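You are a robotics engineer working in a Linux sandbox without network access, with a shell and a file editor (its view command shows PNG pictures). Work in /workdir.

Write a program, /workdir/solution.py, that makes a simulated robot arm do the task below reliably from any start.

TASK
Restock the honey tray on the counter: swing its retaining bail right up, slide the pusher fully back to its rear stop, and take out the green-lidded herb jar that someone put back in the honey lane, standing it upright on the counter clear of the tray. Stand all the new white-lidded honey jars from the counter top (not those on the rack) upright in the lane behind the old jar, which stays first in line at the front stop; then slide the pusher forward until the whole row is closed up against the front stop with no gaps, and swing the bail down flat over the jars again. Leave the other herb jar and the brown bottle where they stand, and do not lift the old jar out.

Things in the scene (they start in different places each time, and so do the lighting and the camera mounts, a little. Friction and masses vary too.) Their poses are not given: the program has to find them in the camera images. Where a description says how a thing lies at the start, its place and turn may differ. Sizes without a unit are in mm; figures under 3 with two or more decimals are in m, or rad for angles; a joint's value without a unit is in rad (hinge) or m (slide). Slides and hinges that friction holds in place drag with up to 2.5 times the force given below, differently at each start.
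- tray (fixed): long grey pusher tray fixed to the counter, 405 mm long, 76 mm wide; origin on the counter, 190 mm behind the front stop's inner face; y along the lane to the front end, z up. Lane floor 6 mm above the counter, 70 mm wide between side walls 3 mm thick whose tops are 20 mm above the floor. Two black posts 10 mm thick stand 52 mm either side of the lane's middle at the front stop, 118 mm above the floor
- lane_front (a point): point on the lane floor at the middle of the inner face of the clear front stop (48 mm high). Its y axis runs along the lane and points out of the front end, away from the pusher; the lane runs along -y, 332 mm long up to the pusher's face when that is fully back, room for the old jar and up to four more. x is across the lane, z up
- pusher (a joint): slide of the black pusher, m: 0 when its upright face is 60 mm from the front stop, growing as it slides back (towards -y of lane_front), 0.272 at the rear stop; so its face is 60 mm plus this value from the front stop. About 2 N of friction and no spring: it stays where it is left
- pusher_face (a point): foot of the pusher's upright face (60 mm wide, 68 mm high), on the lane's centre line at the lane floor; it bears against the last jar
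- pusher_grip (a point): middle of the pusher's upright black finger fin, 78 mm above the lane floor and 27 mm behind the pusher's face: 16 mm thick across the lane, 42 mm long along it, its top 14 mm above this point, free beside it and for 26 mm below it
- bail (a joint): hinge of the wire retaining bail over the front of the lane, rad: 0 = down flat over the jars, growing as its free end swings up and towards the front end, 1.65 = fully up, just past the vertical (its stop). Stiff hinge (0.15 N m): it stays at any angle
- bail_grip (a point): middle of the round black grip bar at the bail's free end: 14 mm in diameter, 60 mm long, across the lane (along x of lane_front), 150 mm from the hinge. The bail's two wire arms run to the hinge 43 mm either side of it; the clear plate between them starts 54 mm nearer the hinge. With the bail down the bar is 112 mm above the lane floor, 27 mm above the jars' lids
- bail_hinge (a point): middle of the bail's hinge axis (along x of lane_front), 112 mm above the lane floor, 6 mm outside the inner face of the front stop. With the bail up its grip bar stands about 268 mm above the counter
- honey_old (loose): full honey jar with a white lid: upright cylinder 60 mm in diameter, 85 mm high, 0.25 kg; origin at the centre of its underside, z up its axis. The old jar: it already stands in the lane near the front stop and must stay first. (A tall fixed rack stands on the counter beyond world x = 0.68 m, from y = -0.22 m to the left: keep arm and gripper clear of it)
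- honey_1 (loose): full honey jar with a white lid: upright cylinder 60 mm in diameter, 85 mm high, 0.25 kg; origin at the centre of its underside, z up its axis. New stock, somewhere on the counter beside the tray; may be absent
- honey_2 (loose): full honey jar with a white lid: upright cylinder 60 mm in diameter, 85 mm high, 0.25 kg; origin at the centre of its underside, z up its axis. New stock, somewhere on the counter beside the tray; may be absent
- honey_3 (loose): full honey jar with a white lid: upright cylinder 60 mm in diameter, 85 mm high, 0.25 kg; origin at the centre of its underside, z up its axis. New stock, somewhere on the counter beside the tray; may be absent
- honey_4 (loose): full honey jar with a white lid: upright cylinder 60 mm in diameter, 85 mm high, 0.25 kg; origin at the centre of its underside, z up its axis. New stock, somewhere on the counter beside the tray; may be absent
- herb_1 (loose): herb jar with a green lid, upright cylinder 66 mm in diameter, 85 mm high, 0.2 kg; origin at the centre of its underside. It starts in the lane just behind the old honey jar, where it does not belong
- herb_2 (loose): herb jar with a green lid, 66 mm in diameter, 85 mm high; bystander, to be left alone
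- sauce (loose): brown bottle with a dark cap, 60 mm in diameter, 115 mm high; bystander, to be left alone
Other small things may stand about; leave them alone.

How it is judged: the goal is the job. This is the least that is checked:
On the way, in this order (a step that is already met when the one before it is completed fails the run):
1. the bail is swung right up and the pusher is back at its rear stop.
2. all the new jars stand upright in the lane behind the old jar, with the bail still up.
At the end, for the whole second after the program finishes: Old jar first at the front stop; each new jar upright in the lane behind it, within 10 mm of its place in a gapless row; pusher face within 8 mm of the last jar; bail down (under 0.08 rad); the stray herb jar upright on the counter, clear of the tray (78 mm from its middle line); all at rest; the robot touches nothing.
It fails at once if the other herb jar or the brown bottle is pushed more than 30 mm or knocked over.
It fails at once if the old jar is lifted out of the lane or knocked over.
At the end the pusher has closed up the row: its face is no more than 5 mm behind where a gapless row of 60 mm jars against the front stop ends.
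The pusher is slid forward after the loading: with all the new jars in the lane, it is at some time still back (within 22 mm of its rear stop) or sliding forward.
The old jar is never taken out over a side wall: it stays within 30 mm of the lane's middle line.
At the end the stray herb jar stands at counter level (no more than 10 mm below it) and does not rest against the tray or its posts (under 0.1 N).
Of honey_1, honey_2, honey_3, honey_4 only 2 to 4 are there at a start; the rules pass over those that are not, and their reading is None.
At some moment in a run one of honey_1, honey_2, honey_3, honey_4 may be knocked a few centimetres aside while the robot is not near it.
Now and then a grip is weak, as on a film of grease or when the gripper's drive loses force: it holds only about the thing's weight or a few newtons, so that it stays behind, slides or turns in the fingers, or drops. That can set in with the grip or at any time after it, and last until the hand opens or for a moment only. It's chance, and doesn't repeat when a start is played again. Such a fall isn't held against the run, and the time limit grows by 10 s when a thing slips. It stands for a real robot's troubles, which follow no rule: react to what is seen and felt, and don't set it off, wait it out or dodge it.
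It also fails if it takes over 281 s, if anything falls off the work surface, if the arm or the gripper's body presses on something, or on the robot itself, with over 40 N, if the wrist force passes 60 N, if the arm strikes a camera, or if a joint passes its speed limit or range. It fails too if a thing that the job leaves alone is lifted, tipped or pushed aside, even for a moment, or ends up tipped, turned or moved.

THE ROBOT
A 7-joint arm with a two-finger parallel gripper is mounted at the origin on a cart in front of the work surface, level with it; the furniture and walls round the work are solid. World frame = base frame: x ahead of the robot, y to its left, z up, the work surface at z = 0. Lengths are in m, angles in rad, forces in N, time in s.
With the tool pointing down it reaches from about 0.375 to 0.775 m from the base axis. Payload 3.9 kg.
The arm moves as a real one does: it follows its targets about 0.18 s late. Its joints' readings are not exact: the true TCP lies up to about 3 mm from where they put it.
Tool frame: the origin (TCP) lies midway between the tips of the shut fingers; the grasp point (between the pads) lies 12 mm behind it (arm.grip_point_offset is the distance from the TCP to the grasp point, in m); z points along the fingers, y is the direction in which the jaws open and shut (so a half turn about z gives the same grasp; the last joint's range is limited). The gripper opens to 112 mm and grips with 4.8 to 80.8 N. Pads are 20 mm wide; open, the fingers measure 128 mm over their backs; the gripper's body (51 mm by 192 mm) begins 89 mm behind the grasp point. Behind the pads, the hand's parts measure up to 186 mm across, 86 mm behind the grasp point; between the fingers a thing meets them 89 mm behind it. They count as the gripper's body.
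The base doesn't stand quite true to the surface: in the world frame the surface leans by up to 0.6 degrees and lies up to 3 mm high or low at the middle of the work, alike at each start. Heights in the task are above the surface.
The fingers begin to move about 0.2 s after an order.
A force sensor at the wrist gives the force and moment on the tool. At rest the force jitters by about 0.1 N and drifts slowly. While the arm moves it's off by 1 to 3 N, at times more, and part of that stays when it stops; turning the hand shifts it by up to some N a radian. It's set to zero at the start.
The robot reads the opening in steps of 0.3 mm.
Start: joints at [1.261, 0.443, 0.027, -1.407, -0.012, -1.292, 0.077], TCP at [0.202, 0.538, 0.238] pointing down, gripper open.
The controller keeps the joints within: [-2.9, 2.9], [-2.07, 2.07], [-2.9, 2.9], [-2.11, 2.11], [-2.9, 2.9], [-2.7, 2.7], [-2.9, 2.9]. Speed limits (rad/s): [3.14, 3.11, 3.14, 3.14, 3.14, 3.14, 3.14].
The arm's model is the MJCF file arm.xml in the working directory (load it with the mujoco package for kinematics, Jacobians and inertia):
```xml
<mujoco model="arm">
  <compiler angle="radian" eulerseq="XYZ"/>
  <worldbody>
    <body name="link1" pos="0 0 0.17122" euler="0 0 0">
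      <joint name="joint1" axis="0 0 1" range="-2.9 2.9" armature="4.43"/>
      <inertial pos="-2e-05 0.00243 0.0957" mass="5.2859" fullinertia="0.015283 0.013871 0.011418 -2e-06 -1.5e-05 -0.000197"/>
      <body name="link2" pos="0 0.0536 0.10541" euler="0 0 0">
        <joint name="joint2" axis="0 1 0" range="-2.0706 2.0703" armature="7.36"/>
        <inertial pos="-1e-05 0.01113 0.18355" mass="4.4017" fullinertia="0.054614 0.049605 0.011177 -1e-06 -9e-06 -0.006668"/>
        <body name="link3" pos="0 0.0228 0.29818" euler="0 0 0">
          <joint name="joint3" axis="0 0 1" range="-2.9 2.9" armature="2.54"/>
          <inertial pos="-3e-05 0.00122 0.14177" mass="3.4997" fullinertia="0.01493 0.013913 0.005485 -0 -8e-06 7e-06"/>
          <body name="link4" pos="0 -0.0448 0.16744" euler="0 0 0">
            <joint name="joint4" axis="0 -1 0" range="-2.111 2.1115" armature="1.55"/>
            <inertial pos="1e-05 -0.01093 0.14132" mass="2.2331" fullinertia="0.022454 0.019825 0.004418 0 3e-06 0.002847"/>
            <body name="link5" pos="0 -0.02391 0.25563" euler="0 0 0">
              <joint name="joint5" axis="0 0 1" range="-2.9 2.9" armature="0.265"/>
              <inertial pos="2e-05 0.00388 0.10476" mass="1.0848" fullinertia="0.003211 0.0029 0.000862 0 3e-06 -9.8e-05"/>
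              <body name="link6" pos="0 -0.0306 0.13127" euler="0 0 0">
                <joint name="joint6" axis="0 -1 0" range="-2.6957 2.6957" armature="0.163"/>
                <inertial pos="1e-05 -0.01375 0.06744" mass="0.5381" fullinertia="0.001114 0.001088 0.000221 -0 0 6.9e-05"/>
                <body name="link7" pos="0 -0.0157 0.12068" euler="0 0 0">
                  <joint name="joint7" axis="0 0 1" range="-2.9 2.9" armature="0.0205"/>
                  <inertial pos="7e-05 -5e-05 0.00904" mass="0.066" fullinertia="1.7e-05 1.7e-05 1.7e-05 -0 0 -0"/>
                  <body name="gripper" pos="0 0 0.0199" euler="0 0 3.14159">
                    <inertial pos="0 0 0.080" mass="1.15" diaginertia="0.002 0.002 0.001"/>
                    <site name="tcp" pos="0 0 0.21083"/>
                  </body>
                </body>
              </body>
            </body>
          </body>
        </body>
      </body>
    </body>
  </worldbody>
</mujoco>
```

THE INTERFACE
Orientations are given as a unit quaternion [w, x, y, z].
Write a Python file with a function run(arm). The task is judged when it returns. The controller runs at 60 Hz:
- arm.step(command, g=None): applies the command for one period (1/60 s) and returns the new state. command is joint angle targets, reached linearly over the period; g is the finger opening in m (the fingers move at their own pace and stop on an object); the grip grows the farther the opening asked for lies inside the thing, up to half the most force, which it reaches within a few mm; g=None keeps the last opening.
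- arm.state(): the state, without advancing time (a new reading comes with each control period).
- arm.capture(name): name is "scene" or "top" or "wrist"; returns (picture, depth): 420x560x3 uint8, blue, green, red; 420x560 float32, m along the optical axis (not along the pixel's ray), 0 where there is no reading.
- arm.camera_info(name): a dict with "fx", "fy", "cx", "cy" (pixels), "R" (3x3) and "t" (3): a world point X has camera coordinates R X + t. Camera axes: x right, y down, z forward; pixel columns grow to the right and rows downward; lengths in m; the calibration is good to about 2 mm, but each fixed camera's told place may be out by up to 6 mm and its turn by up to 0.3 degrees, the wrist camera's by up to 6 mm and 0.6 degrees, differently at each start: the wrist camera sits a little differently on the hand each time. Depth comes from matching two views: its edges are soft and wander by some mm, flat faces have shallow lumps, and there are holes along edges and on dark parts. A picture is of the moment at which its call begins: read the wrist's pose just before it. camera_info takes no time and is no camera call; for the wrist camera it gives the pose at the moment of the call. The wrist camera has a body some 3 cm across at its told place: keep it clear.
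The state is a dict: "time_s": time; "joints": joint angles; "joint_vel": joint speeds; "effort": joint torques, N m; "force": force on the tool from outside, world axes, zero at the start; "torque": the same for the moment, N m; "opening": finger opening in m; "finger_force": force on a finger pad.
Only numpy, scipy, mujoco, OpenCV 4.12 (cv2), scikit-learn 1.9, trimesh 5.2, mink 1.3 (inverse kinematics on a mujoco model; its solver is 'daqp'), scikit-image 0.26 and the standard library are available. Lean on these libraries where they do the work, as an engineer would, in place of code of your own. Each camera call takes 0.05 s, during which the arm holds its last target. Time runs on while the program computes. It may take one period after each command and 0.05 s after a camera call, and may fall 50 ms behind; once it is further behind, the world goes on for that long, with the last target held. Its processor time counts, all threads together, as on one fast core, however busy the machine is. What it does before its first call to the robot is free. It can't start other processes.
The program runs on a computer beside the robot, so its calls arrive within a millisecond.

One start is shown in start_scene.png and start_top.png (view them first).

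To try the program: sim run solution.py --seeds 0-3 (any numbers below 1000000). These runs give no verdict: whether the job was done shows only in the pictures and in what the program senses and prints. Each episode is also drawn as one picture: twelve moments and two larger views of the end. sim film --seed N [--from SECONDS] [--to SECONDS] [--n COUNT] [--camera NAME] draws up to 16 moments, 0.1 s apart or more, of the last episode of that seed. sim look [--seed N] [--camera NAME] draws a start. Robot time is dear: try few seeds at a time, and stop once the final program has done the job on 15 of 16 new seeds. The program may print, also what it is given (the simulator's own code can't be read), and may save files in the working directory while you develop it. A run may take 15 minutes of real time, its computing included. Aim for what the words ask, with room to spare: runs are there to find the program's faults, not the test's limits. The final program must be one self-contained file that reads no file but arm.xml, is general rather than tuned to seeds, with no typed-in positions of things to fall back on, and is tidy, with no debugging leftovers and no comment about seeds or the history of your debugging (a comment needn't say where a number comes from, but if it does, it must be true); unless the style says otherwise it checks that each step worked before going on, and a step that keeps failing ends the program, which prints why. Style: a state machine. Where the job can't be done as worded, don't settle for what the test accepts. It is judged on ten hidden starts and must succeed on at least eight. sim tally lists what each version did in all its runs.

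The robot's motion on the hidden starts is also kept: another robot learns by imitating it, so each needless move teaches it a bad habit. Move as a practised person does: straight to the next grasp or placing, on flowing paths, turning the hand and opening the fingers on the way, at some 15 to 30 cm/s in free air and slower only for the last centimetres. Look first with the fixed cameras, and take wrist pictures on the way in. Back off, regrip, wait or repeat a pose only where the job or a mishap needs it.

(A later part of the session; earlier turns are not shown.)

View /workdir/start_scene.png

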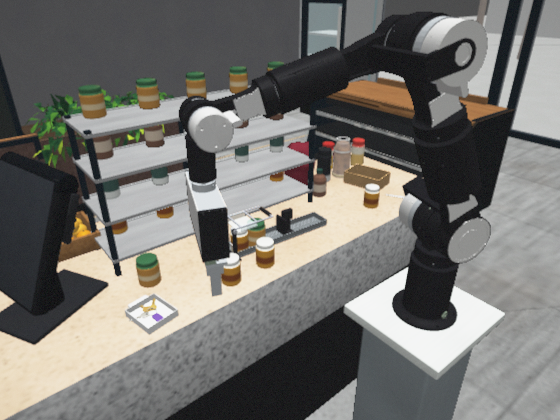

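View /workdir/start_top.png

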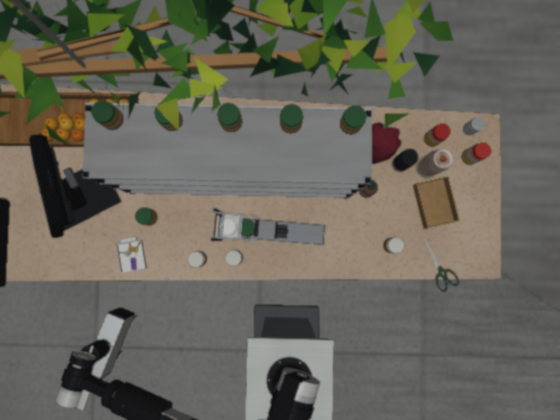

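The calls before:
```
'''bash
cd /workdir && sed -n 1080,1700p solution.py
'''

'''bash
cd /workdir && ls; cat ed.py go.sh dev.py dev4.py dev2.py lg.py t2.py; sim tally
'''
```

```text
            robot.opening += (lesser_pad() - force) * SQUEEZE_PER_NEWTON

        self.fingers_done = closed

    def let_go(self, opening, lift):
        """Start opening the fingers."""
        robot = self.robot
        loose = min(robot.state["opening"] + 0.003, opening - 0.001)
        robot.opening, self.held, self.lift = opening, None, lift
        self.fingers_done = lambda: robot.wait(0.6, lambda: robot.state["opening"] > loose)
        robot.step(robot.pose)

    def await_fingers(self):
        """Let the fingers finish. Called just before moving on, so that planning overlaps their motion."""
        finish, self.fingers_done = self.fingers_done, None
        if finish:
            finish()
            self.robot.forget_forces()

    def check_grip(self):
        if not self.robot.holding():
            self.robot.brake()
            raise Mishap("it slipped out of the fingers")

    def drag(self, path, top_speed, creep, stop_force, arrived=lambda: False):
        """Move a gripped part along its guide, yielding sideways; True if it arrived or met a stop."""
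        robot = self.robot
        poses = timed(path, top_speed, creep, acceleration=0.4)
        tangents = np.gradient(poses[:, :3], axis=0)
        tangents /= np.linalg.norm(tangents, axis=1, keepdims=True) + 1e-12
        robot.wait(0.2)
        rest_force = np.array(robot.forces)[-4:].mean(0)
        self.await_fingers()

        def watch():
            self.check_grip()
            index = len(poses) - len(robot.ahead) - LAG
            tangent = tangents[np.clip(index, 3, len(poses) - 4)]
            force = np.array(robot.forces)[-3:].mean(0) - rest_force
            sideways = force - (force @ tangent) * tangent
            size = np.linalg.norm(sideways)
            robot.ahead[:, :3] += sideways / (size + 1e-9) * max(size - 2, 0) * 0.00015 * DT
            if size > 40:
                robot.give_way()
                raise Mishap("it binds")
            near_end = np.linalg.norm((robot.pose - path[-1])[:3]) < creep + 0.01
            return arrived() or -force @ tangent > stop_force + (0 if near_end else 12)

        stopped = robot.follow(poses, watch) or robot.follow(np.tile(robot.pose, (2 * LAG, 1)), watch)
        robot.give_way(tangents[-4])
        return stopped

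    # ---- states: looking and deciding

    def survey(self):
        """Find the tray and the jars from above, and calibrate the wrist camera on the open fingers."""
        tcp, rotation = self.robot.tool()
        info = self.arm.camera_info("wrist")
        told = np.array(info["R"]).T
        self.wrist_camera = calibrate_wrist(self.arm.capture("wrist")[0], info, rotation.T @ told,
                                            rotation.T @ (-told @ info["t"] - tcp))
        view = self.top_view()
        self.top_counter = view.counter
        jars = [jar for jar in find_standing(view, WORK_LOW, WORK_HIGH, 0.004)
                if jar.xy[0] < RACK_X or jar.xy[1] < RACK_Y]
        lane = fit_lane(view, guess_lane(view, [jar for jar in jars if jar.diameter == HERB]), (0.015, 0.012))
        if lane is None:
            raise Mishap("cannot make out the tray's outline")
        self.lane = lane = Lane(lane.origin, lane.angle, Plane(np.zeros(2), 0.0))
        self.stray = next((jar for jar in jars if jar.diameter == HERB and lane.holds(jar.xy)), None)
        self.face = see_pusher(view, lane)
        if self.face is None or self.stray is None:
            raise Mishap("cannot make out the pusher and the stray jar")
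        self.jars = [jar for jar in jars if abs(lane.place_of(jar.xy)[0]) > 0.05
                     or not 0 < self.back_of(jar) < TRAY_END]
        self.new_count = sum(jar.diameter == HONEY for jar in self.jars)
        self.bystanders = [jar for jar in self.jars if jar.diameter == HERB]
        old = Jar(lane.point(0.0, self.back_of(self.stray) - (HONEY + HERB) / 2, 0.0)[:2], HONEY)
        self.jars += [old, self.stray]
        for jar in self.jars:
            jar.height = JAR_HEIGHT / 2 + FLOOR * lane.holds(jar.xy)
        self.clutter = see_clutter(view, lane, self.jars)
        self.spots, self.room = see_room(view)
        self.counter_edge = see_counter_edge(view)
        return self.decide

    def decide(self):
        """Pick the next step from what is known of the scene."""
        row = self.row()
        fallen = [jar for jar in self.jars if not jar.upright]
        stray_in_the_way = self.stray and abs(self.lane.place_of(self.stray.xy)[0]) < 0.085
        to_move = fallen or ([self.stray] if stray_in_the_way else [])
        if not to_move and len(row) <= self.new_count:
            to_move = ([jar for jar in row if jar not in self.loaded()][:1]
                       or [jar for jar in self.jars if jar.diameter == HONEY and jar not in row])
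        if to_move:
            self.row_closed = False
            if self.bail < BAIL_UP - 0.06:
                return self.raise_bail
            if self.face < FACE_REAR - 0.004:
                return self.pull_pusher
            self.target = min(to_move, key=lambda jar: (not self.near_edge(jar), distance(jar.xy, self.robot.pose)))
            return self.pick
        if not self.row_closed:
            return self.close_row
        return self.lower_bail if self.bail > 0.04 else self.inspect

    # ---- states: the bail

    def take_bar(self, higher):
        """Grip the bail's bar, the jaws along the lane and the hand leaning away from the rack if need be."""
        robot = self.robot
        yaw, leans = self.lane.angle - np.pi / 2, np.array([0, 0.1, 0.2, 0.3])
        obstacles, spheres = self.obstacles(with_bail=False), hand_spheres(NARROW)[[0]]
        for lean in leans:
            sweep = np.array([grasp_pose(self.lane.bar(angle), yaw, lean) for angle in (0, 0.8, BAIL_UP)])
            if obstacles.hand_gaps(sweep, spheres).min() > 1.4 * MARGIN:
                break
        goal = grasp_pose(self.lane.bar(self.bail), yaw, lean) + higher * UP

        def look(view):
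            if not self.lane_is_exact:
                self.fix_lane(view)
            angle = see_bail(view, self.lane)
            if angle is not None and abs(angle - self.bail) > 0.04:
                self.bail = float(np.clip(angle, 0, BAIL_UP))
            change = grasp_pose(self.lane.bar(self.bail), self.lane.angle - np.pi / 2, lean) + higher * UP - goal
            return change if np.linalg.norm(change[:3]) < 0.022 else None

        depth, around = (0.035, 0.0) if self.lane_is_exact else (0.06, 0.04)
        if not self.approach(goal, depth, NARROW, lambda: self.in_wrist_view(goal[:3], around, 0.15), look):
            return False
        self.grip(2 * BAR_RADIUS, 0.00035 + 0.0002 * (self.mishaps["raise_bail"] + self.mishaps["lower_bail"]))
        return True

    def fix_lane(self, view):
        """Replace the top camera's lane by the wrist camera's, and shift all else seen from above."""
        lane = fit_lane(view, self.lane, (0.02, 0.006))
        if lane is None:
            self.robot.brake()
            raise Mishap("cannot make out the tray from the wrist")
        offset = (lane.point(0.0, 0.2, 0.0) - self.lane.point(0.0, 0.2, 0.0))[:2]
        for jar in self.jars:
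            jar.xy = jar.xy + offset
        self.top_shift[:2] += offset
        self.clutter[:, :2] += offset
        self.spots += offset
        self.counter_edge[1] += offset[0]
        self.lane, self.lane_is_exact = lane, True
        self.face = see_pusher(view, lane) or self.face

    def swing_bail(self, angle):
        # The bar rolls a little along the pads: towards their tips when raised, away when lowered.
        if not self.take_bar(-0.002 if angle > self.bail else 0.003):
            return self.decide
        robot, lane, start = self.robot, self.lane, self.bail
        direction = np.sign(angle - start)
        bars = lane.bar(np.linspace(start, angle + 0.08 * direction, 200))
        path = robot.pose + np.c_[bars - bars[0], np.zeros_like(bars)]
        bar_from_tcp = bars[0] - robot.pose[:3]

        def arrived():
            """Upright, the bar's place follows from the hand's; lying flat, only its stop tells."""
            bar = robot.tool()[0] + bar_from_tcp
            self.bail = float(np.clip(np.arctan2(bar[2] - lane.counter.z(bar) - HINGE_UP,
                                                 lane.place_of(bar)[1] - HINGE_BACK), 0, BAIL_UP))
            return direction > 0 and self.bail > BAIL_UP - 0.005

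        self.drag(path, 0.17, 0.009, 7, arrived)
        if abs(self.bail - angle) > 0.04:
            raise Mishap("the bail stopped short")
        self.bail = angle
        self.let_go(NARROW, 0.025)
        return self.decide

    def raise_bail(self):
        return self.swing_bail(BAIL_UP)

    def lower_bail(self):
        return self.swing_bail(0.0)

    # ---- states: the pusher

    def fin_grasp(self, face, yaw, roll):
        """The hand pose on the fin, and the opening there. A rolled hand holds the fin between one
        fingertip and, on the other pad, the fin's top edge."""
        if roll == 0:
            return grasp_pose(self.lane.fin(face), yaw), FIN_THICK
        depth, cos, sin = 0.022, np.cos(roll), np.sin(roll)
        width = FIN_THICK * cos + depth * sin
        tcp = self.lane.point((width * cos - FIN_THICK) / 2, face + FIN_BEHIND_FACE, FIN_TOP - depth + width * sin / 2)
        return np.r_[tcp, yaw, 0, roll * np.sign(np.cos(yaw - self.lane.angle)) * -1], width

    def roll_for_stroke(self, faces, yaw):
        """The least roll away from the rack that keeps the gripper's body clear of it along the lane."""
        rack = Obstacles([RACK], self.lane.counter)
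        for roll in (0, 0.12, 0.2, 0.28, 0.36, 0.44):
            poses = np.array([self.fin_grasp(face, yaw, roll)[0] for face in np.linspace(*faces, 12)])
            if rack.hand_gaps(poses, hand_spheres(NARROW)).min() > 0.009:
                return roll
        raise Failure("the pusher is too close to the rack")

    def slide_pusher(self, face, top_speed, stop_force):
        """Slide the pusher by its fin until it meets a stop, which is expected with its face at `face`.

        False if the pusher turned out to be elsewhere, so that the move must be planned afresh.
        """
        robot, lane = self.robot, self.lane
        yaw = lane.angle if robot.pose[3] > lane.angle - 1.3 else lane.angle - np.pi
        direction, beyond = (1 if face == FACE_REAR else -1), 0.016
        roll = self.roll_for_stroke((self.face, face + beyond * direction), yaw)
        goal, width = self.fin_grasp(self.face, yaw, roll)

        def look(view):
            seen = see_pusher(view, lane)
            if seen is not None and abs(seen - self.face) > 0.004:
                self.face = min(seen, FACE_REAR)
            change = self.fin_grasp(self.face, yaw, roll)[0] - goal
            return change if np.linalg.norm(change) < 0.015 else None

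        fin_top = lane.fin(self.face) + (FIN_TOP - FIN_UP) * UP[:3]
        if not self.approach(goal, 0.055, NARROW, lambda: self.in_wrist_view(fin_top, 0.024, 0.12), look):
            return False
        if roll:
            self.grip_by_feel(width, stop_force)
        else:
            self.grip(width, stop_force * SQUEEZE_PER_NEWTON)
        end, _ = self.fin_grasp(face + beyond * direction, yaw, roll)

        def note_place():
            self.face = min(lane.place_of(robot.tool()[0])[1] - FIN_BEHIND_FACE, FACE_REAR)
            return False

        stopped = self.drag(line(robot.pose, end), top_speed, beyond, stop_force, note_place)
        if not stopped or (face - self.face) * direction > 0.004:
            raise Mishap("the pusher stopped short" if stopped else "felt no stop for the pusher")
        self.face = face
        self.let_go(NARROW, 0.03)
        self.track_jars()
        return True

    def pull_pusher(self):
        self.slide_pusher(FACE_REAR, 0.16, 10 + 3 * self.mishaps["pull_pusher"])
        return self.decide

    def close_row(self):
        row = self.row()
        try:
            self.row_closed = self.slide_pusher(HONEY * len(row), 0.11, 14 + 3 * self.mishaps["close_row"])
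        finally:
            self.shove(row, self.face + HONEY / 2)
        return self.decide

    def shove(self, row, back):
        """Note that a jar's place at `back` is taken, which has pushed the row ahead of it along."""
        for i, jar in enumerate(reversed(row), 1):
            jar.xy = self.lane.point(0.0, min(self.back_of(jar), back - i * HONEY), 0.0)[:2]

    # ---- states: the jars

    def turns(self):
        """Hand headings in steps of ten degrees that include those square to the lane."""
        yaws = self.lane.angle + np.radians(np.arange(-360, 361, 10))
        return yaws[np.abs(yaws) < 3.5]

    def off_square(self, yaw):
        return np.abs((yaw - self.lane.angle + np.pi / 2) % np.pi - np.pi / 2)

    def grasp_point(self, jar):
        point = self.lane.counter.above(jar.xy, jar.height)
        return point + (JAR_GRIP_UP - JAR_HEIGHT / 2) * jar.axis if jar.upright else point

    def upright_grasps(self, jar):
        """Grasps (yaw, lean, roll, higher) from above with their costs, which include the placing to come."""
        yaws, options = self.turns(), []
        for lean in (0, 0.25, -0.25):
            if jar is self.stray:
                onward = self.off_square(yaws)
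            else:
                axis = hand_rotation([0, 0, 0, 0, lean, 0])[2]
                poses, costs = self.lane_poses(Held(jar, -0.02 * np.array([0, 0, 1]), axis, None))
                costs = costs + crowding(self.obstacles(self.loaded()[-1]).hand_gaps(
                    poses, hand_spheres(HONEY + RELEASE_SPARE)).min(1)) + 99 * ~within_reach(poses)
                onward = np.minimum((np.abs(yaws[:, None] - poses[:, 3]) + costs).min(1), 99)
            costs = np.abs(yaws - self.robot.pose[3]) + onward + 8 * abs(lean)
            options += [(yaw, lean, 0, 0, cost) for yaw, cost in zip(yaws, costs)]
        return np.array(options)

    def fallen_grasps(self, jar):
        """Grasps across a fallen jar. Best, the wrist leans towards the lid, so that a quarter turn
        of the hand stands the jar up; else the jar is taken from above, to be laid down anew."""
        lid, slope = np.arctan2(jar.axis[1], jar.axis[0]), np.arcsin(jar.axis[2])
        leans = ((0.8 - slope, 0), (0.6 - slope, 1), (0.0, 8), (0.3, 9), (-0.3, 10))
        options = []
        for half_turns, (lean, cost), roll, higher in itertools.product(
                range(-2, 3), leans, (0, 0.3, -0.3), (0, 0.005, 0.01)):
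            yaw = lid + half_turns * np.pi
            options.append((yaw, lean if half_turns % 2 else -lean, roll, higher,
                            cost + 8 * abs(roll) + 300 * higher + 0.3 * abs(yaw - self.robot.pose[3])))
        return np.array(options)

    def choose_grasp(self, jar):
        yaw, lean, roll, higher, costs = (self.upright_grasps(jar) if jar.upright else self.fallen_grasps(jar)).T
< truncated lines 304-336 >
...n) < 0.15 and jar.upright == (planned_axis[2] > 0.95)
            return change if small and after > min(before - 0.001, 1.5 * LEAST_GAP) else None

        top = self.lane.counter.above(jar.xy, jar.height + JAR_HEIGHT / 2 * jar.axis[2])
        if not self.approach(goal, 0.09, jar.diameter + JAR_SPARE,
                             lambda: self.in_wrist_view(top, 0.024 if jar.upright else 0.035, 0.14), look):
            return self.pick
        return self.close_on(jar)

    def close_on(self, jar):
        robot = self.robot
        self.grip(jar.diameter, 0.003)
        rotation = hand_rotation(robot.pose)
        centre = (self.lane.counter.above(jar.xy, jar.height) - robot.pose[:3]) @ rotation
        axis = jar.axis @ rotation * (1, 0, 1)
        self.held = Held(jar, centre * (1, 0, 1), axis / np.linalg.norm(axis), robot.pose)
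        self.jars.remove(jar)
        self.track_jars()
        self.lift = 0.035 if self.lane.holds(jar.xy) or not jar.upright else 0.025
        return self.carry

    def carry(self):
        """Send the held jar to the lane; or to the counter if it is the stray, askew or insecure."""
        held = self.held
        if held.insecure and np.abs(self.robot.pose - held.grasp)[[0, 1, 4, 5]].max() < 0.02:
            return self.regrip
        straight = abs(held.lean_for(np.pi / 2)) < 0.3
        return self.load if straight and held.jar is not self.stray and not held.insecure else self.set_aside

    def regrip(self):
        """The grip failed as the jar was lifted: stand it back where it was and take it afresh."""
        robot, held, jar = self.robot, self.held, self.held.jar
        goal = np.r_[self.lane.counter.above(jar.xy, jar.height) - hand_rotation(held.grasp) @ held.centre,
                     held.grasp[3:]]
        if robot.pose[2] - goal[2] > 0.002:
            robot.follow(timed(line(robot.pose, goal), 0.1, end_speed=CREEP), lambda: robot.jolt()[2] > 6)
        self.jars.append(jar)
        self.let_go(jar.diameter + RELEASE_SPARE, 0.0)
        self.await_fingers()
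        if robot.follow(timed(line(robot.pose, held.grasp), 0.15), robot.bumped):
            raise Mishap("bumped into something")
        return self.close_on(jar)

    def loaded(self):
        """The row, less any jar that stands too far back to leave room for the rest."""
        return [jar for i, jar in enumerate(self.row()) if i == 0 or self.back_of(jar) < self.last_place(i) + 0.008]

    def next_place(self):
        row = self.loaded()
        return min(self.back_of(row[-1]) + HONEY + 0.005, self.last_place(len(row)))

    def lane_poses(self, held):
        """Hand poses that stand a held jar in the row's next place, and their costs."""
        yaws = self.turns()
        yaws = yaws[self.off_square(yaws) < 0.9]
        centre = self.lane.point(0.0, self.next_place(), FLOOR + JAR_HEIGHT / 2)
        return held.hand_poses(centre, yaws, held.lean_for(np.pi / 2)), 2.5 * self.off_square(yaws)

    def load(self):
        """Stand the held jar in the lane behind the row."""
        robot, lane, row, back = self.robot, self.lane, self.loaded(), self.next_place()
        ahead = self.back_of(row[-1])
        poses, costs = self.lane_poses(self.held)
        goal = self.best_pose(poses, costs + np.abs(poses[:, 3] - robot.pose[3]),
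                              hand_spheres(HONEY + RELEASE_SPARE), self.obstacles(row[-1]))
        if goal is None:
            if abs(poses[0, 4]) < 0.05:
                raise Failure("no room for the hand over the lane")
            return self.set_aside
        entry = min(ahead + HONEY + 0.012, (ahead + self.face) / 2 + HONEY / 4)
        door = goal + shift(lane.point(0.0, entry, 0.036) - lane.point(0.0, back, 0.0))
        if not self.set_down(door, goal, FLOOR + JAR_HEIGHT / 2):
            return self.carry
        self.shove(row, back)
        self.let_go(HONEY + RELEASE_SPARE, 0.04)
        self.track_jars()
        return self.decide

    def set_aside(self):
        """Stand the held jar on a free spot of the counter. One that is held across the fingers is
        laid down along the counter instead, where a leaning hand can take it."""
        robot, lane, held = self.robot, self.lane, self.held
        radius, lean, height = held.jar.diameter / 2, held.lean_for(np.pi / 2), JAR_HEIGHT / 2
        yaws = self.turns()[::2] if abs(lean) > 0.3 else self.turns()
        if abs(lean) > 1.05:
            lean, height = held.lean_for(0.0 if held.axis[0] > 0 else np.pi), radius
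            lean, yaws = (lean + np.pi) % (2 * np.pi) - np.pi, np.array([-np.pi / 2, np.pi / 2])
        spots, room = self.spots, self.free_room()
        across, back = lane.place_of(spots)
        costs = ((40 if held.insecure else 5) * np.linalg.norm(spots - robot.pose[:2], axis=1) + 60 * np.maximum(0.07 - room, 0)
                 + 30 * np.maximum(0.115 - np.abs(across), 0)
                 + 1.5 * ((back < 0.05) != (lane.place_of(robot.pose)[1] < 0.05)))
        for jar in self.jars:
            if jar.diameter == HONEY and not lane.holds(jar.xy):
                way = np.linspace(jar.xy, lane.point(0.0, 0.19, 0.0)[:2], 12)
                costs += 10 * np.maximum(0.11 - cKDTree(way).query(spots)[0], 0)
        usable = (room > (0.045 if height > radius else 0.058)) & (np.abs(across) > 0.094)
        chosen = [i for i in np.argsort(costs) if usable[i]]
        chosen = chosen[:30] + chosen[30::max(1, len(chosen) // 25)]
        goal = None
        if chosen:
            centres = lane.counter.above(np.repeat(spots[chosen], len(yaws), 0), height)
            all_yaws = np.tile(yaws, len(chosen))
            goal = self.best_pose(held.hand_poses(centres, all_yaws, lean),
                                  np.repeat(costs[chosen], len(yaws)) + 0.7 * np.abs(all_yaws - robot.pose[3]),
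                                  hand_spheres(held.jar.diameter + RELEASE_SPARE), self.obstacles())
        if goal is None:
            raise Failure("no free spot on the counter")
        if not self.set_down(goal + 0.025 * UP, goal, height):
            return self.carry
        self.let_go(held.jar.diameter + RELEASE_SPARE, 0.04)
        self.track_jars()
        return self.decide

    def set_down(self, door, goal, height):
        """Carry the jar to `goal` and feel it touch down; False if its grip calls for a new plan."""
        robot, held = self.robot, self.held
        origin, goal = robot.pose.copy(), goal.copy()
        in_lane = self.lane.holds(goal)
        havens = self.spots[(self.free_room() > 0.05) & (np.abs(self.lane.place_of(self.spots)[0]) > 0.095)]
        looks = ["lifted", "arriving"] if self.lift else ["arriving"]
        outcome = []

        def weak():
            """Whether the grip has gone weak at a place where the jar can be put down at once."""
            if held.insecure or max(robot.pad_forces) > WEAK_GRIP:
                return False
            soon = robot.ahead[min(4, len(robot.ahead) - 1)] if len(robot.ahead) else robot.pose
            return (distance(soon, held.grasp) < 0.012 < distance(goal, held.grasp)
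                    or in_lane and np.linalg.norm(havens - soon[:2], axis=1).min(initial=1) < 0.015)

        def look():
            """Steer for a small shift of the jar in the fingers; True if it has shifted a lot."""
            before, axis = held.centre, held.axis
            view = self.look_in_hand()
            change = shift(hand_rotation(goal) @ (before - held.centre))
            if np.linalg.norm(change) > 0.008 or np.linalg.norm(held.axis - axis) > 0.07:
                return True
            if not looks and not in_lane:
                change[2] += view.counter_rise(goal[:2])
            if change.any():
                goal[:] += change
                robot.steer(change)
            return False

        def watch():
            self.check_grip()
            due = looks and (np.linalg.norm(robot.tool()[0] - origin[:3]) > 0.015 if looks[0] == "lifted"
                             else np.linalg.norm((robot.pose - door)[:3]) < 0.03 or len(robot.ahead) < 50)
            if weak():
                outcome.append("the grip is weak")
                held.insecure = True
            elif due and looks.pop(0) and look():
                outcome.append("the jar has shifted in the fingers")
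                held.insecure |= distance(robot.pose, held.grasp) < 0.02
            return outcome or (not looks and robot.pose[2] < goal[2] + 0.025 and robot.jolt()[2] > 4.5)

        touched = self.travel(door, goal - 0.006 * UP, robot.opening, watch, creep=0.008)
        touched = touched or robot.follow(np.tile(robot.pose, (LAG, 1)), watch)
        if outcome:
            print(f"{robot.state['time_s']:.1f} s: {outcome[0]}")
            robot.brake()
            robot.wait(0.15)
            self.check_grip()
            self.look_in_hand()
            return False
        robot.give_way(UP[:3])
        before = held.centre
        if robot.pose[2] - goal[2] > 0.005:
            self.look_in_hand()
            if robot.pose[2] - goal[2] - np.linalg.norm(held.centre - before) > 0.005:
                raise Mishap("the jar landed on something")
        rotation, jar = hand_rotation(robot.pose), held.jar
        jar.xy, jar.height = (robot.pose[:3] + rotation @ held.centre)[:2], height
        jar.axis = UP[:3] if (rotation @ held.axis)[2] > 0.9 else rotation @ held.axis
        self.jars.append(jar)
        return True

    def look_in_hand(self):
        """Take a wrist picture, and if the held jar has slid or turned in the fingers, note how it sits."""
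        held, view = self.held, self.wrist_view()
        lid = see_in_hand(view, *self.robot.tool(), held) if held.axis[2] < -0.6 else None
        if lid is not None:
            point, axis = lid
            centre = held.centre + axis * ((point - held.centre) @ axis - JAR_HEIGHT / 2)
            if np.linalg.norm(axis - held.axis) > 0.07:
                held.centre, held.axis = centre, axis
            elif np.linalg.norm(centre - held.centre) > 0.0015:
                held.centre = centre
        return view

    # ---- states: checking and recovering

    def inspect(self):
        """Lift the hand clear and check the finished tray from above."""
        robot, lane = self.robot, self.lane
        rise = max(0.19 - robot.pose[2], 0.03)
        self.await_fingers()
        robot.follow(timed(line(robot.pose, robot.pose + rise * UP), end_speed=0.1))
        self.lift = 0.0
        robot.wait(0.15)
        view = self.wrist_view()
        bail, face = see_bail(view, lane), see_pusher(view, lane)
        self.bail = self.bail if bail is None else max(bail, 0.0)
        self.face = face or self.face
        self.row_closed = self.pusher_is_home()
        if self.bail > 0.04 or not self.row_closed:
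            raise Mishap(f"bail at {self.bail:.2f} rad, pusher face at {self.face:.3f} m")
        print(f"done: bail at {self.bail:.3f} rad, pusher face at {self.face:.4f} m, {self.new_count} new jars")
        return None

    def recover(self):
        """Get the hand clear and find out where everything is now."""
        if self.top_counter is None or not hasattr(self, "spots"):
            return self.survey
        robot = self.robot
        if self.held and robot.holding() and robot.state["opening"] < self.held.jar.diameter + 0.004:
            self.held.insecure = True
            robot.follow(timed(line(robot.pose, robot.pose + 0.025 * UP)))
            return self.set_aside
        self.let_go(self.held.jar.diameter + JAR_SPARE if self.held else max(robot.opening, NARROW), 0.0)
        self.await_fingers()
        lookout = np.r_[robot.pose[:2], max(robot.pose[2] + 0.05, 0.19), robot.pose[3:]]
        robot.follow(timed(line(robot.pose, lookout), end_speed=0.1))
        self.lift = 0.0
        if not self.lane_is_exact:
            return self.decide
        side = np.sign(robot.pose[1])
        bearings = (None, -0.55 * side, 0.55 * side)
        for bearing in bearings:
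            if bearing is not None:
                lookout = np.r_[0.5 * heading(bearing), 0.22, np.clip(robot.pose[3], bearing - 2.4, bearing + 2.4), 0, 0]
                self.travel(lookout + 0.005 * UP, lookout, robot.opening)
            robot.wait(0.3)
            if self.take_stock(last_look=bearing == bearings[-1]):
                return self.decide
        raise Failure("cannot account for the jars")

    def take_stock(self, last_look):
        """Rebuild the scene from a wrist and a top picture; False if a jar is not accounted for."""
        wrist, top, lane = self.wrist_view(), self.top_view(), self.lane
        bail, face = see_bail(wrist, lane), see_pusher(wrist, lane)
        self.bail = self.bail if bail is None else float(np.clip(bail, 0, BAIL_UP))
        self.face = min(face or see_pusher(top, lane) or self.face, FACE_REAR)
        found = []

        def add(jars):
            for jar in jars:
                on_rack = jar.xy[0] > RACK_X and jar.xy[1] > RACK_Y
                if not on_rack and all(distance(jar.xy, other.xy) > 0.045 for other in found):
                    found.append(jar)

        def hidden(jar):
            centre = top.counter.above(jar.xy + 0.022 * heading(np.arange(6.0)).T, JAR_HEIGHT)
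            height = top.sample(top.height, centre)
            return ((height > 0.112) | (height < -0.1)).sum() >= 2

        here = self.robot.pose[:2]
        add(self.bystanders)
        add(find_standing(wrist, here - 0.25, here + 0.25, 0.003, least_fill=0.8))
        add(find_standing(top, WORK_LOW, WORK_HIGH, 0.004, least_fill=0.7))
        standing = found + [jar for jar in self.jars if jar.upright and hidden(jar)]
        add(find_fallen(top, standing, self.clutter))
        add(find_fallen(wrist, standing, self.clutter))
        add(self.row()[:1])
        herbs = [jar for jar in found if jar.diameter == HERB and jar not in self.bystanders]
        for jar in self.jars:
            if jar in self.bystanders or not hidden(jar):
                continue
            if jar.diameter == HERB and not herbs:
                found.append(jar)
                herbs.append(jar)
            elif jar.diameter == HONEY and sum(other.diameter == HONEY for other in found) <= self.new_count:
                add([jar])
        new_count = sum(jar.diameter == HONEY for jar in found) - 1
        complete = len(herbs) == 1 and new_count == self.new_count
        if not complete and not (last_look and len(herbs) <= 1 and new_count <= self.new_count):
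            self.jars = found
            return False
        if not complete:
            print("a jar is no longer on the counter: the job cannot be done in full; carrying on with the rest")
        for jar in found:
            if jar.upright:
                jar.height = JAR_HEIGHT / 2 + FLOOR * lane.holds(jar.xy)
        self.jars, self.new_count, self.stray = found, new_count, herbs[0] if herbs else None
        self.row_closed = self.pusher_is_home()
```

```text
a.png
arm.xml
b.png
c.png
cal.py
cal2.py
cap.py
d.png
data
dev.py
dev2.py
dev3.py
dev4.py
ed.py
go.sh
ih.py
inj.txt
k.py
lg.py
o0.txt
o1.txt
o2.txt
pics
probe.py
solution.py
start_scene.png
start_top.png
t1.py
t2.py
t3.py
v.py
v2.py
v3.py
v4.py
v5.py
v6.py
v7.py
class Ed:
    def __init__(s): s.t=open('solution.py').read()
    def r(s,a,b):
        assert s.t.count(a)==1,(s.t.count(a),a); s.t=s.t.replace(a,b)
    def between(s,a,b,new):
        assert s.t.count(a)==1,(s.t.count(a),a); i=s.t.index(a);j=s.t.index(b,i+1);s.t=s.t[:i]+new+s.t[j:]
    def save(s): open('solution.py','w').write(s.t)
sim run $1 --seeds $2 | awk '{print} /^seed/{s=$2+0} /^ *H /{system("mv data/cap_"$2".pkl data/r"s".pkl")}'
import sys,pickle,time,numpy as np,hashlib,traceback
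sys.path.insert(0,'/workdir')
import solution as S
from solution import *
np.set_printoptions(precision=1,suppress=True,linewidth=190)
HOOK=None
class Rec:
    def __init__(s,a): s.a=a;s.log=[];s.pics=[];s.job=None;s.tag=''
    def state(s): return s.a.state()
    def camera_info(s,n): return s.a.camera_info(n)
    def capture(s,n):
        st=s.a.state();i=s.a.camera_info(n);r=s.a.capture(n);s.pics.append((n,s.tag,st,i,r));return r
    def step(s,q,g=None):
        if HOOK: q,g=HOOK(s,q,g)
        st=s.a.step(q,g);s.log.append((s.tag,q,g,st,s.job.robot.pose));return st
def wrap(name):
    f=getattr(Restock,name)
    def g(self):
        self.arm.tag=name;t=self.robot.state['time_s'];n=len(self.arm.log)
        try: return f(self)
        finally:
            L=self.arm.log[n:]
            if L: self.out.append('%s %.1f-%.1f F%.0f'%(name,t,self.robot.state['time_s'],max(np.linalg.norm(l[3]['force']) for l in L))+(' ff%.1f'%min([l[3]['finger_force'] for l in L[30:]]+[99]) if name in('load','set_aside') else '')+self.note);self.note=''
    g.__name__=name;return g
class Job(Restock):
    note=''
    def approach(s,goal,d,o,ready,look):
        def l2(v):
            c=look(v);s.note+=' corr%s'%(None if c is None else c[:3]*1e3,);return c
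        return Restock.approach(s,goal,d,o,ready,l2)
    def set_down(s,door,goal,h):
        r=Restock.set_down(s,door,goal,h);s.note+=' dz%.1f'%((s.robot.pose[2]-goal[2])*1e3);return r
    def drag(s,*a):
        r=Restock.drag(s,*a);x,b=s.lane.place_of(s.robot.tool()[0]);s.note+=' stop%d x%.1f b%.1f z%.1f'%(r,x*1e3,b*1e3,1e3*(s.robot.pose[2]-s.lane.counter.z(s.robot.pose)));return r
for n in 'survey raise_bail pull_pusher pick regrip load set_aside close_row lower_bail inspect recover'.split(): setattr(Job,n,wrap(n))
def run(arm):
    r=Rec(arm);j=Job(r);j.out=[];r.job=j
    try:j.run()
    except Failure as e: print('stopped',e)
    except Exception: print(traceback.format_exc())
    print(' | '.join(j.out))
    h=hashlib.md5(r.pics[0][4][0].tobytes()).hexdigest()[:6];print('H',h)
    import cv2
    pics=[(n,t,st,i,cv2.imencode('.jpg',x[0],[1,97,cv2.IMWRITE_JPEG_SAMPLING_FACTOR,cv2.IMWRITE_JPEG_SAMPLING_FACTOR_444])[1],cv2.imencode('.png',(np.clip(x[1],0,6)*1e4).astype('uint16'))[1]) for n,t,st,i,x in r.pics[:70]]
    pickle.dump(dict(log=r.log,pics=pics,cam=j.wrist_camera,lane=j.lane,shift=j.top_shift,topc=j.top_counter,clutter=j.clutter),open(f'data/cap_{h}.pkl','wb'))
# development only: lay the first stock jar (or the stray) on its side, then let the program recover
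import sys,os;sys.path.insert(0,'/workdir')
import dev
from dev import *
which,yaw,dx,dy=eval(open('/workdir/inj.txt').read())
carry=Job.carry
def c2(self):
    r=self.robot
    if not hasattr(self,'injected') and (self.held.jar is self.stray)==(which=='herb'):
        self.injected=1;self.await_fingers();h=self.held
        goal=h.hand_poses(self.lane.counter.above(self.lane.point(dx,dy,0.)[:2],.062 if dx else .068),[self.lane.angle+yaw],1.0 )[0]
        self.travel(goal+.06*UP,goal,r.opening);r.wait(.3);r.opening=.1;r.wait(.8)
        r.follow(timed(line(r.pose,r.pose+.12*UP)));p=r.pose.copy();p[4]=0;r.follow(timed(np.linspace(r.pose,p,50)))
        raise Mishap('injected')
    return carry(self)
c2.__name__='carry';Job.carry=c2
run=dev.run
import sys;sys.path.insert(0,'/workdir')
import dev
def hook(s,q,g):
    if len(s.log)>60*28: raise dev.Failure('cut')
    return q,g
dev.HOOK=hook
run=dev.run
import sys,pickle,numpy as np,cv2,mujoco
from solution import *
np.set_printoptions(precision=1,suppress=True,linewidth=190,floatmode='fixed',sign=' ')
m=mujoco.MjModel.from_xml_path('arm.xml');D=mujoco.MjData(m)
def fk(q):
    D.qpos[:]=q;mujoco.mj_kinematics(m,D);return D.site_xpos[0].copy(),D.site_xmat[0].reshape(3,3).copy()
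def load(n): return pickle.load(open(f'data/r{n}.pkl','rb'))
def view(d,i):
    n,t,st,z,a,b=d['pics'][i];im=cv2.imdecode(a,1);dp=(cv2.imdecode(b,-1)*1e-4).astype('float32')
    if n=='top': R=np.array(z['R']).T;return im,View(im,dp,z,R,d['shift']-R@z['t'],d['topc'])
    p,R=fk(st['joints']);return im,View(im,dp,z,R@d['cam'][0],p+R@d['cam'][1],d['lane'].counter,np.array([150,180,215.]))
if __name__=='__main__':
  d=load(sys.argv[1]);l=d['lane']
  L=lambda p:np.r_[l.place_of(p),p[2]-l.counter.z(p)]*1e3
  for rng in sys.argv[2:]:
    a,b,k=eval(rng)
    for tag,q,g,st,pose in [x for x in d['log'] if a<=x[3]['time_s']<=b][::k]:
        F=st['force'];print('%.2f'%st['time_s'],tag[:6],L(fk(q)[0]),L(fk(st['joints'])[0]),'F',np.r_[F[:2]@l.across,-F[:2]@l.forward,F[2]],'g%.1f o%.1f ff%.1f'%(g*1e3,st['opening']*1e3,st['finger_force']))
    print()
# offline: plan the whole job on saved start pictures with an ideal arm, no wrist corrections
import solution as S,numpy as np,pickle,sys,time,cv2
from solution import *
np.set_printoptions(precision=3,suppress=True,linewidth=190)
class Fake:
    def __init__(s,d): s.d=d;s.s=dict(d['state']);s.Q=[]
    def state(s): return s.s
    def step(s,q,g=None): s.s=dict(s.s,joints=q.copy(),time_s=s.s['time_s']+DT,opening=g,finger_force=40);s.Q.append(q);return s.s
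    def capture(s,n): return s.d[n][0]
    def camera_info(s,n): return s.d[n][1]
class T(Restock):
    def track_jars(s): pass
    def look_in_hand(s): return type('V',(),dict(counter_rise=lambda *a:0))
    def check_grip(s): pass
    def await_fingers(s): pass
    def grip(s,*a): s.lift=.03;s.robot.opening=a[0]
    def approach(s,goal,depth,opening,ready,look):
        s.travel(goal-shift(depth*hand_rotation(goal)[:,2]),goal,opening);return True
    def drag(s,path,v,c,*a):
        poses=timed(path,v,c)
        s.robot.follow(poses);a[1]();g=s.obstacles('pusher',False).hand_gaps(poses[::10],hand_spheres(.016)[[0,1,2,9,10,11,12,13,14,15,16,17,18,25,26,27,28,29,30,31,32,33,34]]).min();s.mg.append(g);return True
    def grip_by_feel(s,*a): s.grip(*a)
    def inspect(s): return None
    def recover(s): raise Failure('recover')
    def route(s,door,goal,o):
        t=time.process_time();p=Restock.route(s,door,goal,o);t=time.process_time()-t
        L=np.linalg.norm(np.diff(p[:,:3],axis=0),axis=1).sum();s.paths.append((p,s.held is not None))
        s.info.append('%s%.2f/%.2f z%.2f y%d%s%s'%('*' if s.held else '',L,distance(p[0],p[-1]),p[:,2].max(),np.degrees(goal[3]-s.lane.angle).round(),(' lean%.2f'%goal[4] if abs(goal[4])>.01 else '')+(' roll%.2f'%goal[5] if goal[5] else ''),' T%.2f'%t if t>.1 else ''));return p
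ims=[]
for i in eval(sys.argv[1]):
    a=Fake(pickle.load(open(f'data/s{i}.pkl','rb')));r=T(a);r.info=[];r.paths=[];r.mg=[]
    (im,dp),z=a.d['top'];R=np.array(z['R']);v=View(im,dp,z,R.T,-R.T@z['t']);g=plan_grid((.64,0),(.70,.4),.001);w=v.sample(v.warm,v.counter.above(g,.06));r.top_shift[0]=.673-np.median(g[np.argmax(w<-.04,0),0,0])
    r.survey();P0=r.obstacles().prisms
    try:r.survey=r.decide;r.run()
    except Failure as e:print('FAIL',e)
    Q=np.array(a.Q);print(i,'n',r.new_count,'t%.0f'%a.s['time_s'],'v%.1f'%(np.abs(np.diff(Q,axis=0)).max()*60),'gap%.3f'%min(r.mg),'herb',r.stray.xy,'%.3f'%r.lane.place_of(r.stray.xy)[0],' | '.join(r.info))
    im=np.full((270,790,3),255,'uint8');px=lambda p:(int((.68-p[1])*600),int((.77-p[0])*600))
    for p in r.spots[r.room>.045]: cv2.circle(im,px(p),1,(200,255,200),-1)
    for x,y,an,l,w,ro,top in P0:
        if ro:cv2.circle(im,px((x,y)),int(ro*600),(0,0,0))
        else:cv2.polylines(im,[np.array([px(np.array([x,y])+a*l*heading(an)+b*w*heading(an+np.pi/2)) for a,b in((1,1),(1,-1),(-1,-1),(-1,1))])],True,(0,0,0))
    cv2.circle(im,px(r.stray.xy),20,(0,160,0),2);cv2.putText(im,str(i),(5,260),0,.7,(0,0,0))
    for p,h in r.paths: cv2.polylines(im,[np.array([px(q) for q in p])],False,(0,0,255) if h else (255,100,0))
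    ims.append(im)
ims=ims[:12]
if len(ims)%2==0:cv2.imwrite('a.png',np.vstack([np.hstack(ims[i:i+2]) for i in range(0,len(ims),2)]))
version 1, cap.py: 8 runs, on seeds 0-7; peak wrist force 0 N, highest fall 0 mm, largest shift of a thing to be left alone 0 mm
version 2, probe.py: 2 runs, on seeds 1,3; peak wrist force 8 N, highest fall 0 mm, largest shift of a thing to be left alone 0 mm
version 3, cap.py: 72 runs, on seeds 8-79; peak wrist force 0 N, highest fall 0 mm, largest shift of a thing to be left alone 0 mm
version 4, dev.py: 2 runs, on seeds 0-1; peak wrist force 45 N, highest fall 949 mm, largest shift of a thing to be left alone 0 mm
version 5, dev2.py: 1 runs, on seeds 1; peak wrist force 34 N, highest fall 0 mm, largest shift of a thing to be left alone 0 mm
version 6, dev3.py: 1 runs, on seeds 0; peak wrist force 16 N, highest fall 0 mm, largest shift of a thing to be left alone 0 mm
version 7, dev.py: 3 runs, on seeds 0-2; peak wrist force 38 N, highest fall 0 mm, largest shift of a thing to be left alone 0 mm
version 8, dev.py: 6 runs, on seeds 0,9,13,25,50,60; peak wrist force 34 N, highest fall 0 mm, largest shift of a thing to be left alone 0 mm
version 9, dev4.py: 1 runs, on seeds 24; peak wrist force 36 N, highest fall 5 mm, largest shift of a thing to be left alone 0 mm
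The program as it stands hasn't run.
```

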